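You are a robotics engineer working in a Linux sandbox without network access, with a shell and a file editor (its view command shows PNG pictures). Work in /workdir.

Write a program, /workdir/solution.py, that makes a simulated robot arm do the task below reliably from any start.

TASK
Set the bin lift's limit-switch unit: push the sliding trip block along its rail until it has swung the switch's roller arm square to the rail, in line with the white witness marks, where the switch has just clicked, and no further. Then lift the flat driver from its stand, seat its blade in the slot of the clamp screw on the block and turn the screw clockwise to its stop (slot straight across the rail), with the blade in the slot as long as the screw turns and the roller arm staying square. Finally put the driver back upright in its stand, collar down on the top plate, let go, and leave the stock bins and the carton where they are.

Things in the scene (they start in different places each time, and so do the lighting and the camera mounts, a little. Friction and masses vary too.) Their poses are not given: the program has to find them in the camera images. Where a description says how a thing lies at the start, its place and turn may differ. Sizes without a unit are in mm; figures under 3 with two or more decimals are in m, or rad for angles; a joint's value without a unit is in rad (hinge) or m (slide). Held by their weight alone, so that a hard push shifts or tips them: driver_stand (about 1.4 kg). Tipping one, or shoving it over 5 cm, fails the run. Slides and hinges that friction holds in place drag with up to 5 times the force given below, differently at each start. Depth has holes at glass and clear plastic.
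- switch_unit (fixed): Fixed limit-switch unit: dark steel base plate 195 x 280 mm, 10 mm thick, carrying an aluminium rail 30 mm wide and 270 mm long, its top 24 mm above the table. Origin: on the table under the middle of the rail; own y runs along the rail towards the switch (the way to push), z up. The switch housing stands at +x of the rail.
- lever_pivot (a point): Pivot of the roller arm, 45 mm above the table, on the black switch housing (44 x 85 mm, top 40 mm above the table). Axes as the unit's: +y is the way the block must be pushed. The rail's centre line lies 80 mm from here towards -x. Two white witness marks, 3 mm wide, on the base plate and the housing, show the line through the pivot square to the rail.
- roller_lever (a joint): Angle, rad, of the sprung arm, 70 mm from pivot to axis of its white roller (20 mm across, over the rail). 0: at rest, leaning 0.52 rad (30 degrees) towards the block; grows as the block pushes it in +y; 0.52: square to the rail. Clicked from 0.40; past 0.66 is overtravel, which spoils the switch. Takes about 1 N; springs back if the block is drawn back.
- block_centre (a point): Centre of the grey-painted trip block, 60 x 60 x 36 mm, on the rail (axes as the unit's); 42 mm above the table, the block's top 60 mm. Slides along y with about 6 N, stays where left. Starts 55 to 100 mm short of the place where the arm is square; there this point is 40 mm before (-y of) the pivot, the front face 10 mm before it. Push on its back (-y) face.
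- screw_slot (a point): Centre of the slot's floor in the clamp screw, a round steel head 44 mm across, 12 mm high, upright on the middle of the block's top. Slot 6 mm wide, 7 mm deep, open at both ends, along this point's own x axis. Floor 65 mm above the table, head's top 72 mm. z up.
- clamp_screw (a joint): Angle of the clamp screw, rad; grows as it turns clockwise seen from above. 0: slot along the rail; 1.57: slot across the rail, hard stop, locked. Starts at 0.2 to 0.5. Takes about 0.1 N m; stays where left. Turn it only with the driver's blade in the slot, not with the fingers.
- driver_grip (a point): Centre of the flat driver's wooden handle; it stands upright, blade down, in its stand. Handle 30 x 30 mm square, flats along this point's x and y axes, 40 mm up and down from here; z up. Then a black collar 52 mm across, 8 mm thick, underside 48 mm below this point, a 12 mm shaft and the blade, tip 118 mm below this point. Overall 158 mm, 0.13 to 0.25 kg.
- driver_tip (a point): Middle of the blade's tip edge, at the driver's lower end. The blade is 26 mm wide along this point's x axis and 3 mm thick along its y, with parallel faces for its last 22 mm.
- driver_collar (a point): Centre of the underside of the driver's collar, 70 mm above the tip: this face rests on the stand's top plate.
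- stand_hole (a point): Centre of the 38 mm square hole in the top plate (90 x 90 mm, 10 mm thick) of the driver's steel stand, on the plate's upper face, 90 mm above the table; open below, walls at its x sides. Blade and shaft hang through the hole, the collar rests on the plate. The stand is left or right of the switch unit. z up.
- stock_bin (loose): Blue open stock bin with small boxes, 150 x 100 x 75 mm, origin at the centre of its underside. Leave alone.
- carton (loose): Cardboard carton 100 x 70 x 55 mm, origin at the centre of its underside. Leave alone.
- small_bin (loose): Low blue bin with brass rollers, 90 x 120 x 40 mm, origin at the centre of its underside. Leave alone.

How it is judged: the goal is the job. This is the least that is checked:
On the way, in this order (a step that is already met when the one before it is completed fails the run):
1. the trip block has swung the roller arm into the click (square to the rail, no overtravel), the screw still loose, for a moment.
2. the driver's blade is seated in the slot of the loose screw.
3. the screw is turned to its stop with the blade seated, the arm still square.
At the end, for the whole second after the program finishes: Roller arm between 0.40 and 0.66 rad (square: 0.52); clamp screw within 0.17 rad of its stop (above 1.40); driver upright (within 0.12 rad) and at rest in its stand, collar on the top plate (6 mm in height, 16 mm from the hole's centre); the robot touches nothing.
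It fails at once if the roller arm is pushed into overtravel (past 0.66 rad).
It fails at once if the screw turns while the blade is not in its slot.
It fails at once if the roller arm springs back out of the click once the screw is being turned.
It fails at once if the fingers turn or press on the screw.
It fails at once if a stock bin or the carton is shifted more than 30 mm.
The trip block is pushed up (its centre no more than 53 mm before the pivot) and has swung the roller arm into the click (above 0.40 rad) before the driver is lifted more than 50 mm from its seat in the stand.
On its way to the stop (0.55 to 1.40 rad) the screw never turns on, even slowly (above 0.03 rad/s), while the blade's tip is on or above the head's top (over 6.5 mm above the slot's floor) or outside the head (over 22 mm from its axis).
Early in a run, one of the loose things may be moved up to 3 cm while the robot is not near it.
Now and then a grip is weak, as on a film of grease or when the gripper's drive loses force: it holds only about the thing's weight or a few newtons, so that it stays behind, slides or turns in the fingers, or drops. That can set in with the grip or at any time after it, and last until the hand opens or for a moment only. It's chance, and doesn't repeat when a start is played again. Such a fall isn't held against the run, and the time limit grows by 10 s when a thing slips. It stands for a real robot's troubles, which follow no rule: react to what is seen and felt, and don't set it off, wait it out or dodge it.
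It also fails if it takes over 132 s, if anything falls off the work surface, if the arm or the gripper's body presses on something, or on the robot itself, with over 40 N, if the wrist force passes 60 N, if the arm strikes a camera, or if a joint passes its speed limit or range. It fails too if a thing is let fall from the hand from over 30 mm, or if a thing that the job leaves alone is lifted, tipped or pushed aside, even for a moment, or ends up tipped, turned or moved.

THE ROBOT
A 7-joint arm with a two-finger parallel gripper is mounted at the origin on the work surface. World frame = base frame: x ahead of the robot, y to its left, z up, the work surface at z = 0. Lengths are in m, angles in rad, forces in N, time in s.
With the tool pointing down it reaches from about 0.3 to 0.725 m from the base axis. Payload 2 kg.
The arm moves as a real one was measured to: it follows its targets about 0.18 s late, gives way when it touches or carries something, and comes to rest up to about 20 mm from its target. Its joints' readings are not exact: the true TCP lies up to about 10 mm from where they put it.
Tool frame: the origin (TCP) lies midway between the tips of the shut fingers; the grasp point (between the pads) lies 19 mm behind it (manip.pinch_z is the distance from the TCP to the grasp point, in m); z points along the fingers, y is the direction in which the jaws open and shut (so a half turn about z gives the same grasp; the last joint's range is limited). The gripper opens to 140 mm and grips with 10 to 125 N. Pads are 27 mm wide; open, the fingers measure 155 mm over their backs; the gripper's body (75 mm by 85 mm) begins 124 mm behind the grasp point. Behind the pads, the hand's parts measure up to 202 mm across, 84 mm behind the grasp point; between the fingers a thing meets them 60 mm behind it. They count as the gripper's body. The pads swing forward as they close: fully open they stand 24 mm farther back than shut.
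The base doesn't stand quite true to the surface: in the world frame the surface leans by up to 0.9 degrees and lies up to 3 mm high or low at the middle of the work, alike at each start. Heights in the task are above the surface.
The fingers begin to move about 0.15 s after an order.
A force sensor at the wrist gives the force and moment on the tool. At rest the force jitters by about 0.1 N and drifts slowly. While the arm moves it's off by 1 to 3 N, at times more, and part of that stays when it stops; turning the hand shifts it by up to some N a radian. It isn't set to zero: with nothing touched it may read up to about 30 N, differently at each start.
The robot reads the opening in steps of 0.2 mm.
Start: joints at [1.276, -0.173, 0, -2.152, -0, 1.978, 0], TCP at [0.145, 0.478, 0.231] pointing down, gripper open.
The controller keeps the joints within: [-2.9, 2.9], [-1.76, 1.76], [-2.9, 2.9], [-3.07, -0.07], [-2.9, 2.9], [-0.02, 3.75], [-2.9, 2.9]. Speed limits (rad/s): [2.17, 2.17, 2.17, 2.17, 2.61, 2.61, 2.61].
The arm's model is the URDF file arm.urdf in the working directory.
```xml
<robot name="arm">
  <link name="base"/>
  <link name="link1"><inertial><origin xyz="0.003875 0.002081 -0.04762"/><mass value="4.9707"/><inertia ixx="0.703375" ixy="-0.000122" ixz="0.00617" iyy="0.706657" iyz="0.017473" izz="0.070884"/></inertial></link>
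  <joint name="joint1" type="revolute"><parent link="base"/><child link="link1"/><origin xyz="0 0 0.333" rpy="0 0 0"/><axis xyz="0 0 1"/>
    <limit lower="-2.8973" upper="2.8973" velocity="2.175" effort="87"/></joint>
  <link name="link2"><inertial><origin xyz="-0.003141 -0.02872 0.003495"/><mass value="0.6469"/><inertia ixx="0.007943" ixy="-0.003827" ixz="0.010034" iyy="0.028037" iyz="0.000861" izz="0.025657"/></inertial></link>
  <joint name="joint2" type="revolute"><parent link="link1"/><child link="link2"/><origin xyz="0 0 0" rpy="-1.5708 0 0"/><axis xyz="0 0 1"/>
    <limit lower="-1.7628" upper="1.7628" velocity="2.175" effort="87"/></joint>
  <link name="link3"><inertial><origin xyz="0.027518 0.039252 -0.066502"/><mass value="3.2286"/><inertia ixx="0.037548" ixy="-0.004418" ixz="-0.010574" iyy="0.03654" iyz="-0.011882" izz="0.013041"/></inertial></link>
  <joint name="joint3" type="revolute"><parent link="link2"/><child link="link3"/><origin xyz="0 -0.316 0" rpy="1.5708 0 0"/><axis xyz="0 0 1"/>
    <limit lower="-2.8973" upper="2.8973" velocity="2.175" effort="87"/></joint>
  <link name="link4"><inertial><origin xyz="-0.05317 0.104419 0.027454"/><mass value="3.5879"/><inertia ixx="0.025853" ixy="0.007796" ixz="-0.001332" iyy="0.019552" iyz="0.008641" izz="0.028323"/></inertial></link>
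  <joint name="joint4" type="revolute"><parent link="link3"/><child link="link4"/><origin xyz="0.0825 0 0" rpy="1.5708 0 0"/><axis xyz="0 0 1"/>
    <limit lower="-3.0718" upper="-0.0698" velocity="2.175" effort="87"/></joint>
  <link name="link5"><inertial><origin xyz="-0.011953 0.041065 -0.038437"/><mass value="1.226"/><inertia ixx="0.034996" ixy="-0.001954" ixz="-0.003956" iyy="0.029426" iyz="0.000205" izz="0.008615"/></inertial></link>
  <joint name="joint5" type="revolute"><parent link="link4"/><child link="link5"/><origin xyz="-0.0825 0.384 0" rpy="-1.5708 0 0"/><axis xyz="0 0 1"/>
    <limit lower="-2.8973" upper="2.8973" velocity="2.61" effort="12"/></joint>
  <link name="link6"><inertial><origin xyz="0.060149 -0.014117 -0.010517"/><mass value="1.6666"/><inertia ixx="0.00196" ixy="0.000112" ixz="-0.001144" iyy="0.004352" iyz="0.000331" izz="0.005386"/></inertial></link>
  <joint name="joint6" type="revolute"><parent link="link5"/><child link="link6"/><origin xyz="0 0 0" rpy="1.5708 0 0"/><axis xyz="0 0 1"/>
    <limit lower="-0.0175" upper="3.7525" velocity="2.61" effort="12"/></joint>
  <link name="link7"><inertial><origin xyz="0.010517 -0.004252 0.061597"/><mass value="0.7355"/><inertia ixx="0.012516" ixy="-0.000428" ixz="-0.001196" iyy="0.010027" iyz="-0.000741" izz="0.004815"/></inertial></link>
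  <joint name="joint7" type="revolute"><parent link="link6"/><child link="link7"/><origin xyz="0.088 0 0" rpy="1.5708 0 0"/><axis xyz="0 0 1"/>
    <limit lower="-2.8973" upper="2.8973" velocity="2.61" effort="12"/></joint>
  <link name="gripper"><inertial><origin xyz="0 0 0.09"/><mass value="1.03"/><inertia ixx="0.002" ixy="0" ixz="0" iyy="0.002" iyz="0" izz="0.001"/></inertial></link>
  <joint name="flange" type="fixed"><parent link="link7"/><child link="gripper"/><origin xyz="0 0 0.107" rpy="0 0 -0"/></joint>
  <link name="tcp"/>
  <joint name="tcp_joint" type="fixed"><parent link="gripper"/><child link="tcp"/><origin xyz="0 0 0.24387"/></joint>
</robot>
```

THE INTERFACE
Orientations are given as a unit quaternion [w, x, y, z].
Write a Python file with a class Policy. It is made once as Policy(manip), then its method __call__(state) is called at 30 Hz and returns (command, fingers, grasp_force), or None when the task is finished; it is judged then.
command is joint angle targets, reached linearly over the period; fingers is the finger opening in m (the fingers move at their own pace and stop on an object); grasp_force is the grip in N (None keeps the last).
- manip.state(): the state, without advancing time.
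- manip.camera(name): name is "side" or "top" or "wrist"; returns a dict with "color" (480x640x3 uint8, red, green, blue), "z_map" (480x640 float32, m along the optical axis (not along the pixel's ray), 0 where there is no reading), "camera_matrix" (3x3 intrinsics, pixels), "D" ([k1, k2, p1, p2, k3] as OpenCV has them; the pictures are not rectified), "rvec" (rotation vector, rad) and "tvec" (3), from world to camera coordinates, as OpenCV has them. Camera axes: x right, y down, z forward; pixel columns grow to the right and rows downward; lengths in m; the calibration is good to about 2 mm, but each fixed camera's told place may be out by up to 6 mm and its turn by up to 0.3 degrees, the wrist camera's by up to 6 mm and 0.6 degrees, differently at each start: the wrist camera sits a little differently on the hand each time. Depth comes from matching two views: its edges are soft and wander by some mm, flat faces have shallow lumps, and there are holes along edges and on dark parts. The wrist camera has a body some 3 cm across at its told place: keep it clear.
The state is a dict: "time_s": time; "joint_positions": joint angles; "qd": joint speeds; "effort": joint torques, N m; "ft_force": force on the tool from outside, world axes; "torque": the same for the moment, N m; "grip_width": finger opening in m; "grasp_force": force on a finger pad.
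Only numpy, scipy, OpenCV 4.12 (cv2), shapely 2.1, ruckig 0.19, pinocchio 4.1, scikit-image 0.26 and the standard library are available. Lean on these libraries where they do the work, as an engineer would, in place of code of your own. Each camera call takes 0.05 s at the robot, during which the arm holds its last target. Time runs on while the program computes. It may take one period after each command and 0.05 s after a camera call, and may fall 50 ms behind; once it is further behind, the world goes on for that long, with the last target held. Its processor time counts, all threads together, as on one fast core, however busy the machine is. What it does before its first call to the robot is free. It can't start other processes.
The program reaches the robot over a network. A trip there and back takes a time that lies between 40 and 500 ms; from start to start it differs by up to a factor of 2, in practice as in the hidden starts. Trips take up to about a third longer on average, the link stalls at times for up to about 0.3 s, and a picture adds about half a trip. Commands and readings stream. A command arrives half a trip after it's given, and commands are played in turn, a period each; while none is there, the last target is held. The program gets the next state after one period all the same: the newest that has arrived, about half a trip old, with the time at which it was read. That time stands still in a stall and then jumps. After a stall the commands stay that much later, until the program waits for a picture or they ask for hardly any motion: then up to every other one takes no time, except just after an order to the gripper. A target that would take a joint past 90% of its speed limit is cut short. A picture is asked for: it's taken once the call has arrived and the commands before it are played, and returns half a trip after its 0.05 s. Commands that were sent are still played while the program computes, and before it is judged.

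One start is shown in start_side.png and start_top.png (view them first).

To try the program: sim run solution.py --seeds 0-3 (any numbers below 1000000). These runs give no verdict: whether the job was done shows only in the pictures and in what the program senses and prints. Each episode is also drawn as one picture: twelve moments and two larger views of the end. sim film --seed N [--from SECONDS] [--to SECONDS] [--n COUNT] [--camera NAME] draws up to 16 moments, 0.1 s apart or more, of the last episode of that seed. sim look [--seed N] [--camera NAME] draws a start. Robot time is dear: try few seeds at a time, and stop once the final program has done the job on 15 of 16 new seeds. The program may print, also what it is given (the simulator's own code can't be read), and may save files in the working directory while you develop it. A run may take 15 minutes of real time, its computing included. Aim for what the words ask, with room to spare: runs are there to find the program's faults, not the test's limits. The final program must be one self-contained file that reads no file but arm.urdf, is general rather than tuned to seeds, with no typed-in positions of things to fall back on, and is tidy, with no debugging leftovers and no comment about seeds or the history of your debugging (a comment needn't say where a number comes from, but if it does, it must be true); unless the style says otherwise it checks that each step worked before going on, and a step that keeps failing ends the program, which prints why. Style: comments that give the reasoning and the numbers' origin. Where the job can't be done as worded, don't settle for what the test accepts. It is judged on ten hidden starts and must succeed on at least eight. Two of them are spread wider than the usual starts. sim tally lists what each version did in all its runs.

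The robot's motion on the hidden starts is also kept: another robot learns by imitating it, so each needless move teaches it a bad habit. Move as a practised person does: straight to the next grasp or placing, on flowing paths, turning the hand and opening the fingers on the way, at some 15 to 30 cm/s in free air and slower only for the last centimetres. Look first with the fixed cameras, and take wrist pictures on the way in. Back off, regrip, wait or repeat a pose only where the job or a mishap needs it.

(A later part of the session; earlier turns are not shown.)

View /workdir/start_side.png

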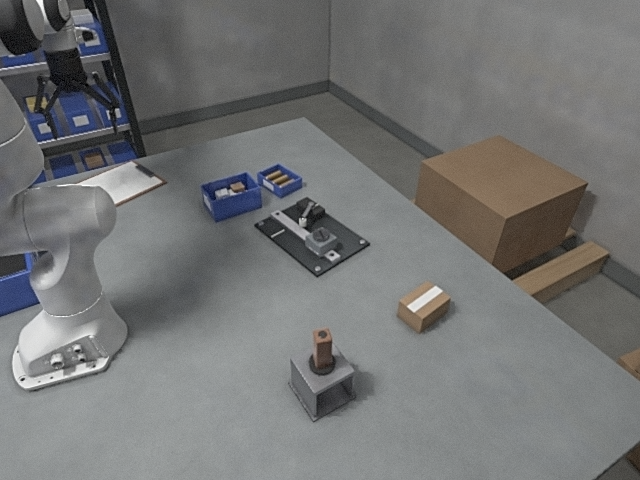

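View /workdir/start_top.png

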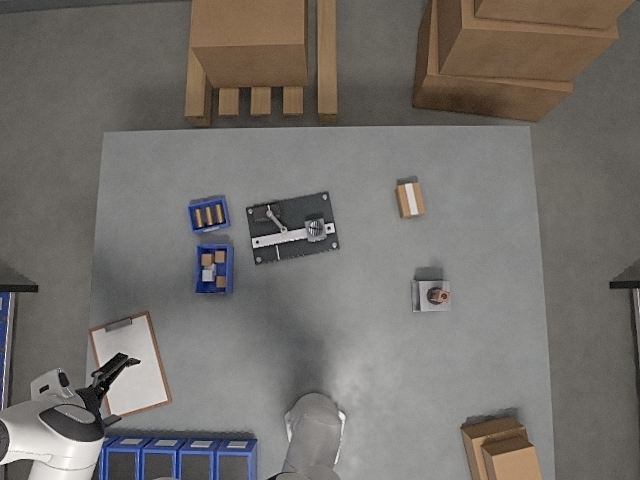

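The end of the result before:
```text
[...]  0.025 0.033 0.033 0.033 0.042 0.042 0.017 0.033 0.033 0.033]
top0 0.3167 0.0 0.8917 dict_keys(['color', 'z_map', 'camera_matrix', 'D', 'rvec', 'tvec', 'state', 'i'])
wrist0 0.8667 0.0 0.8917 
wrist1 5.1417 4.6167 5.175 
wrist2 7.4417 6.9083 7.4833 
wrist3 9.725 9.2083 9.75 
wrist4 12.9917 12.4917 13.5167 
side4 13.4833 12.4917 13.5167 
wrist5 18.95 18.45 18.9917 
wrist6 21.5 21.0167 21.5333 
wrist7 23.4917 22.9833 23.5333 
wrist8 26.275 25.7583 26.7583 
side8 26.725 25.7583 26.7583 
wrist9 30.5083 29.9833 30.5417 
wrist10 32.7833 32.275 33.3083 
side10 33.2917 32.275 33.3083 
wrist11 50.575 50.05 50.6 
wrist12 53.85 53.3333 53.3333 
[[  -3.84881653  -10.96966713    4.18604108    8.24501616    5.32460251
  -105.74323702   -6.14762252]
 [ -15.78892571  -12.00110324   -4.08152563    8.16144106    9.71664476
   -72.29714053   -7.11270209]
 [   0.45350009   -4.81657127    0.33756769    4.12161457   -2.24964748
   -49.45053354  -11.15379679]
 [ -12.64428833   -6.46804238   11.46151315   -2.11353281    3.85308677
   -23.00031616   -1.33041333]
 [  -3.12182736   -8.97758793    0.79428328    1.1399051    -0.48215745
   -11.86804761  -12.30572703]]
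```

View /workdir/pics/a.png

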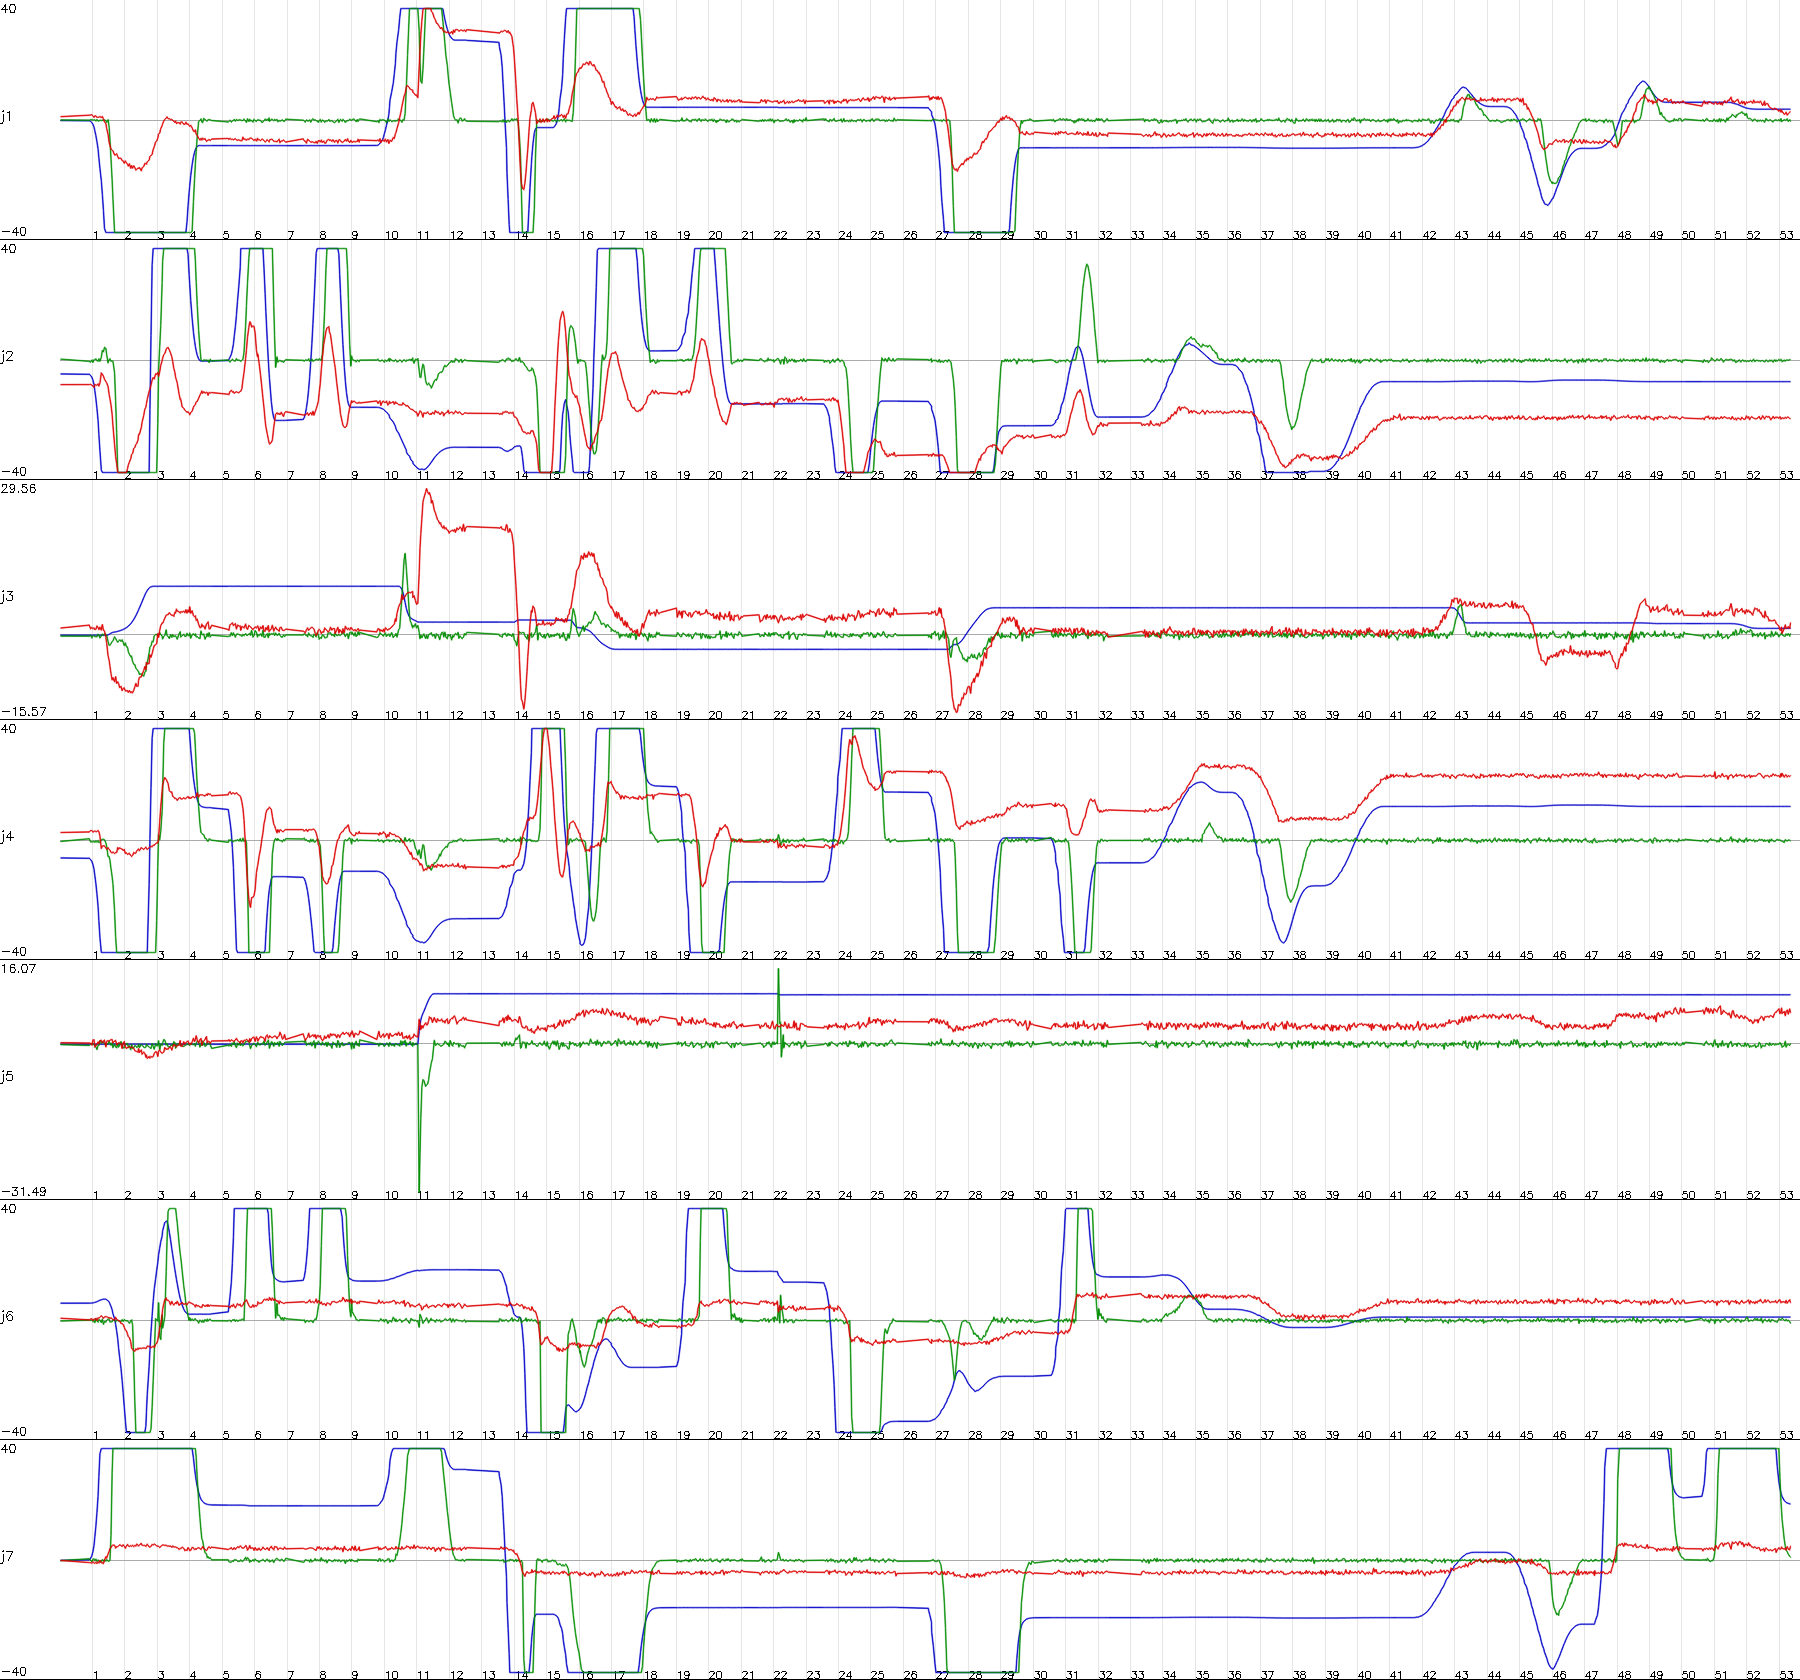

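```bash
cd /workdir; cat > dev/id.py <<'E'
import sys; sys.path.insert(0,'dev')
from base import *; from plot import plot
np.set_printoptions(suppress=True,precision=3,linewidth=160)
log,p=pickle.load(open('data/ex1_243.pkl','rb'))
g=lambda k:np.array([l[k] for l in log[1:]]); t=g('time_s');q=g('joint_positions');c=g('cmd');ef=g('effort');qd=g('qd')
G=np.array([pin.computeGeneralizedGravity(M,DA,x).copy() for x in q])
# smooth command clock
tc=t.copy(); br=np.r_[0,np.where(np.diff(t)>.4)[0]+1,len(t)]
for a,b in zip(br[:-1],br[1:]): i=np.arange(b-a)/30; tc[a:b]=i+np.median(t[a:b]-i)
for fr in('gripper','tcp'):
  J=np.array([pin.computeFrameJacobian(M,DA,x,M.getFrameId(fr),pin.LOCAL_WORLD_ALIGNED).copy() for x in q])
  JL=np.einsum('nki,nkj->nij',J[:,:3],J[:,:3]);JA=np.einsum('nki,nkj->nij',J[:,3:],J[:,3:])
  best=None
  for d in np.arange(.1,.45,.01):
    e=np.array([np.interp(t-d,tc,c[:,j]) for j in range(7)]).T-q
    cols=[]
    for v in(e,-qd):
        cols+=[v*np.eye(7)[j] for j in range(7)]+[np.einsum('nij,nj->ni',JL,v),np.einsum('nij,nj->ni',JA,v)]
    cols+=[np.ones_like(e)*np.eye(7)[j] for j in range(7)]+[J[:,2]]
    A=np.stack([x.ravel() for x in cols],1); y=(ef-G).ravel(); w=np.ones_like(y)
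    for _ in range(5):
        x=np.linalg.lstsq(A*w[:,None],y*w,rcond=None)[0]; r=y-A@x; w=1/np.sqrt(1+(r/.1)**2)
    s=np.mean(abs(r))
    if best is None or s<best[0]: best=(s,d,x,r,A@x)
  print(fr,best[:2],'\n',best[2][:9],'\n',best[2][9:18],'\n',best[2][18:])
  # statics only
  e=c-q; k=(abs(qd).max(1)<.004)&(abs(c-np.roll(c,14,0)).max(1)<1e-4)
  cols=[e*np.eye(7)[j] for j in range(7)]+[np.einsum('nij,nj->ni',JL,e),np.einsum('nij,nj->ni',JA,e)]+[np.ones_like(e)*np.eye(7)[j] for j in range(7)]+[J[:,2]]
  A=np.stack([x[k].ravel() for x in cols],1); y=(ef-G)[k].ravel(); x=np.linalg.lstsq(A,y,rcond=None)[0]; print('static',k.sum(),x,(y-A@x).reshape(-1,7).std(0))
  if fr=='gripper': plot([('j%d'%(j+1),[(ef-G)[:,j],best[4].reshape(-1,7)[:,j],np.tanh(qd[:,j]/.005)*.3]) for j in range(7)],t,'pics/a.png',H=220)
E
python3 dev/id.py
```

View /workdir/pics/a.png

```text
gripper (np.float64(0.05813227746058195), np.float64(0.4099999999999998)) 
 [ 40.611  29.32   37.887  25.678  35.919  24.741   9.07  399.465  16.091] 
 [ 4.217  6.47   5.965  5.181  2.364  1.775  0.592 34.094  2.078] 
 [-0.082  0.183 -0.066 -0.415  0.001 -0.135 -0.068  0.557]
static 203 [ 41.763  28.652  35.543  26.01   38.891  24.294   8.985 397.646  16.819  -0.068   0.199  -0.054  -0.433  -0.031  -0.152  -0.061   0.566] [0.064 0.057 0.053 0.04  0.042 0.043 0.041]
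tcp (np.float64(0.1592974042620179), np.float64(0.3899999999999999)) 
 [ 65.224  47.425  16.177  38.2    19.887  18.128  15.189 194.07    6.019] 
 [  7.871   7.59  -31.721   8.463  -2.841   1.506   1.595  18.293   1.01 ] 
 [-0.026  0.7   -0.037 -1.163  0.095 -0.289 -0.063  3.145]
static 203 [ 54.312  48.333  11.585  32.921   5.221  23.642  21.113 266.24   -3.367  -0.092  -0.126  -0.042  -0.237   0.203  -0.052  -0.058   0.685] [0.13  0.215 0.158 0.241 0.113 0.175 0.08 ]
```

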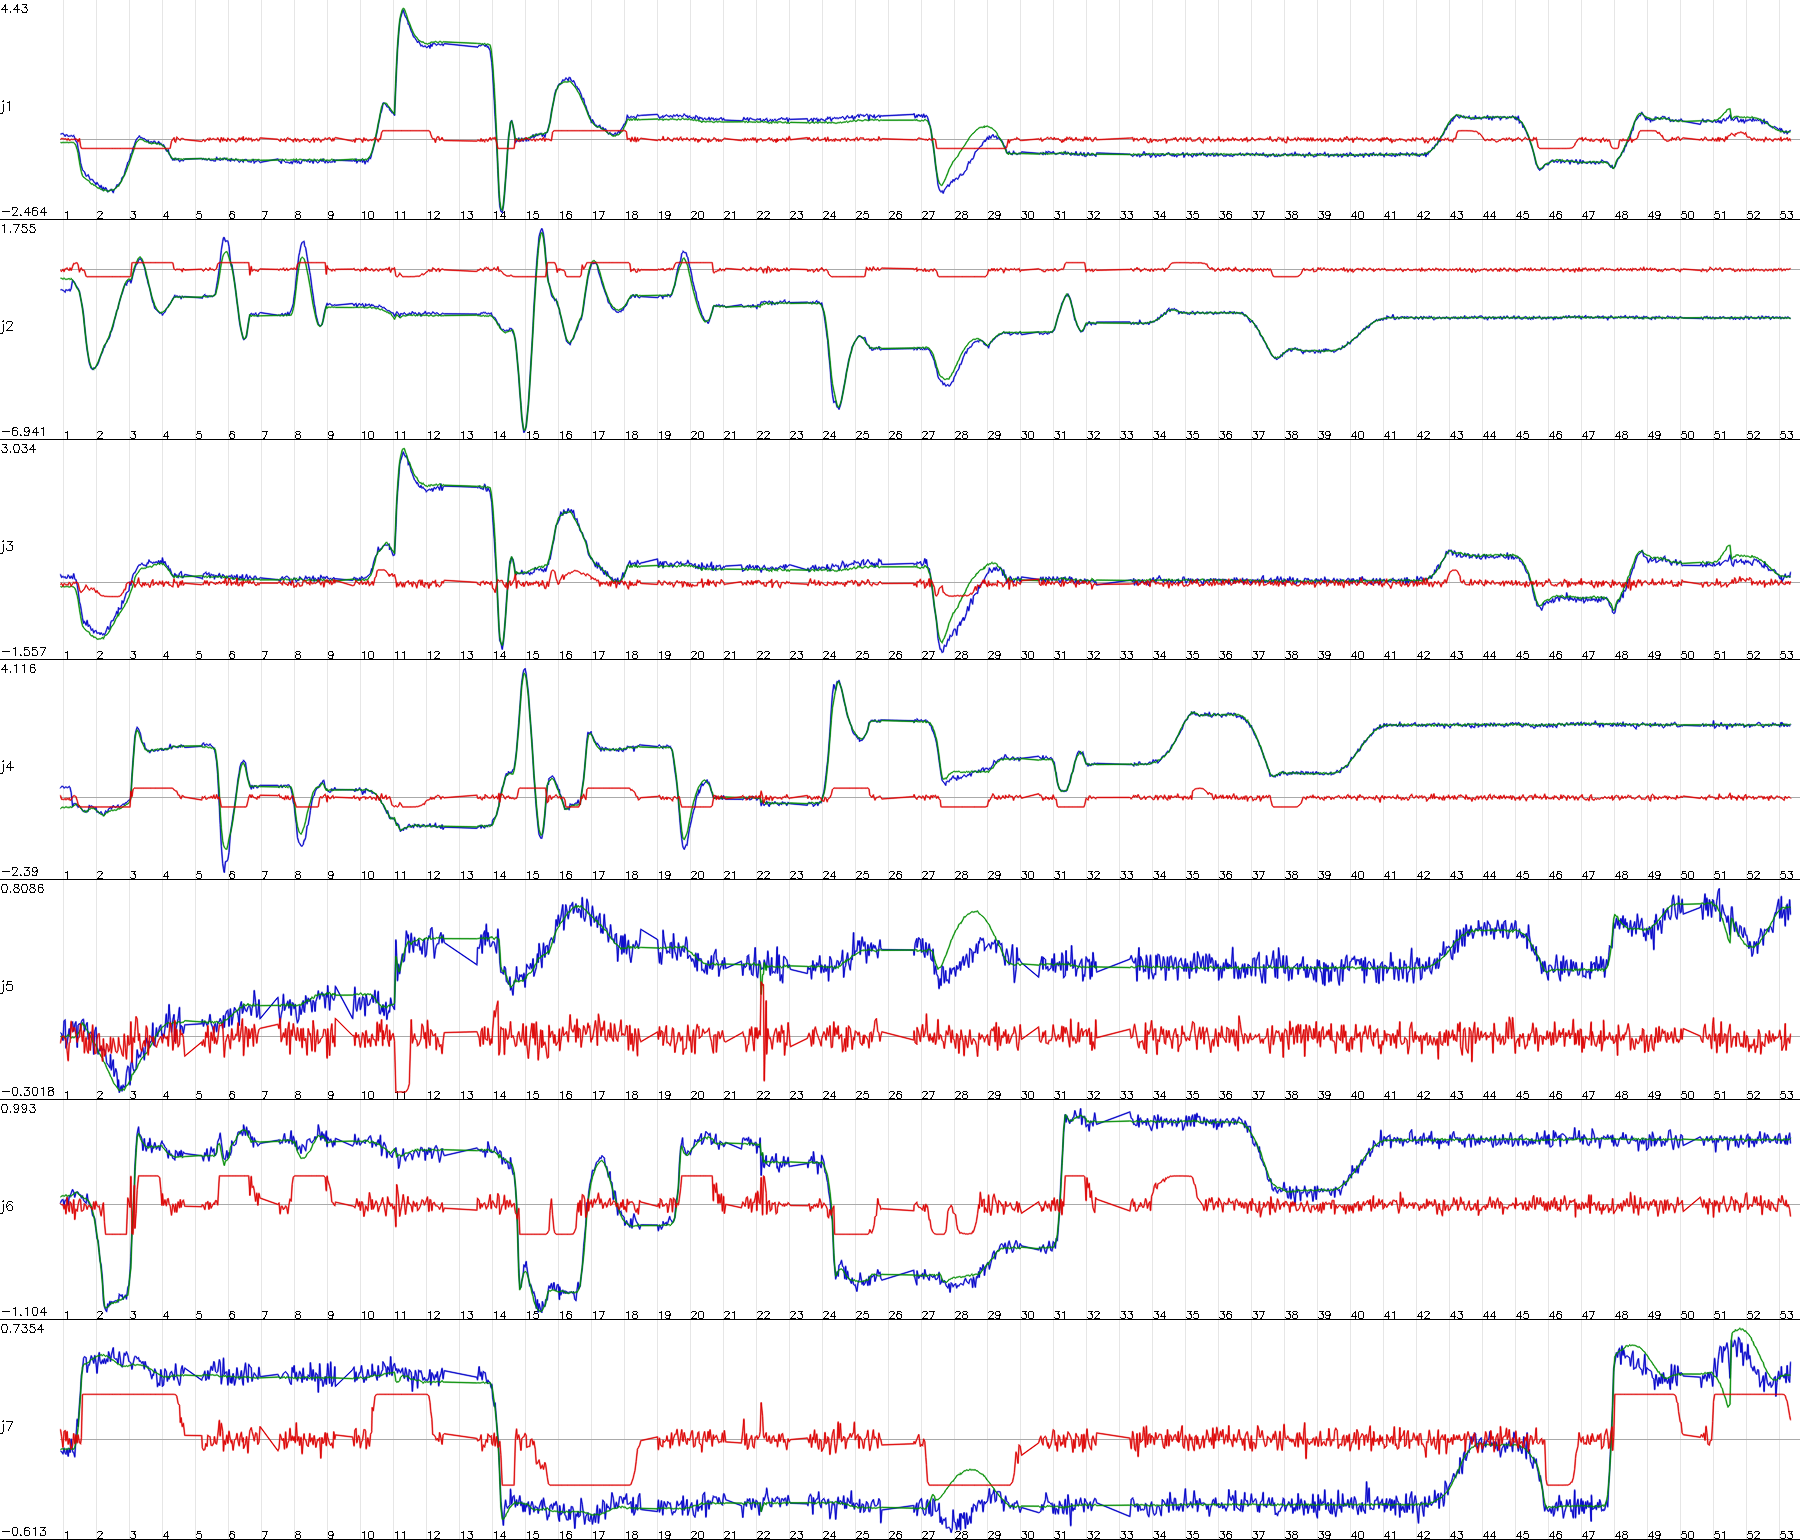

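```bash
cd /workdir; cat > dev/id2.py <<'E'
import sys; sys.path.insert(0,'dev')
from base import *; from plot import plot
from scipy.signal import savgol_filter
np.set_printoptions(suppress=True,precision=3,linewidth=160)
log,p=pickle.load(open('data/ex1_243.pkl','rb'))
g=lambda k:np.array([l[k] for l in log[1:]]); t=g('time_s');q=g('joint_positions');c=g('cmd');ef=g('effort');qd=g('qd')
tt=np.arange(t[0],t[-1],1/60); qdd=np.array([np.interp(t,tt,savgol_filter(np.interp(tt,t,qd[:,j]),9,2,deriv=1,delta=1/60)) for j in range(7)]).T
ID=np.array([pin.rnea(M,DA,a,b,c_).copy() for a,b,c_ in zip(q,qd,qdd)]); J=np.array([jac(x) for x in q])
r=ef-ID-J[:,2]*np.where(t>24.3,2.2,0)[:,None]
free=~(((t>10.8)&(t<14.3))|((t>21.8)&(t<24.5)))
ims=[]
for j in range(7):
    k=free&(abs(qd[:,j])>.006)
    A=np.c_[np.sign(qd[:,j]),qd[:,j],qdd[:,j],np.ones(len(t)),J[:,2,j]*(j in(1,3))]
    if k.sum()>5: x=np.linalg.lstsq(A[k],r[k,j],rcond=None)[0]; print(j+1,k.sum(),x,(r[k,j]-A[k]@x).std())
    else: x=np.zeros(5)
    im=np.full((400,450,3),255,np.uint8); y=r[:,j]-A[:,2:]@x[2:]
    for v in(-1,0,1): cv2.line(im,(0,200+v*100),(450,200+v*100),(200,200,200))
    for a,b,tm in zip(qd[free,j],y[free],t[free]): cv2.circle(im,(int(225+np.arcsinh(a/.01)*36),int(200-b*100)),1,(0,0,255) if tm>24 else (255,0,0))
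    ims.append(im)
cv2.imwrite('pics/a.png',np.vstack([np.hstack(ims[:4]),np.hstack(ims[4:]+ims[:1])]))
F=g('ft_force');Tq=g('torque')
plot([('F',list((F-F[0]).T)),('M',list((Tq-Tq[0]).T)),('w',[g('grip_width')]),('gf',[g('grasp_force')])],t,'pics/b.png')
I=[cv2.resize(p[k]['color'][y:y+240,x:x+240,::-1],None,fx=4,fy=4,interpolation=cv2.INTER_CUBIC) for k,x,y in(('wrist4',150,70),('wrist12',150,160))]
cv2.imwrite('pics/c.png',np.hstack(I))
E
python3 dev/id2.py
```

View /workdir/pics/a.png

View /workdir/pics/b.png

View /workdir/pics/c.png

```text
1 305 [0.769 0.293 0.059 0.079 0.   ] 0.10590586336802475
2 413 [ 0.912  0.098  0.316 -0.945  1.742] 0.15449661619577162
3 72 [ 0.667 -5.809 -0.23   0.038  0.   ] 0.10989248613006669
4 367 [ 0.928  0.247  0.154 -1.05   3.738] 0.06641007403064067
6 286 [ 0.781 -0.032  0.036 -0.122  0.   ] 0.10490613894118242
7 415 [0.452 0.041 0.042 0.009 0.   ] 0.04398022175021664
```

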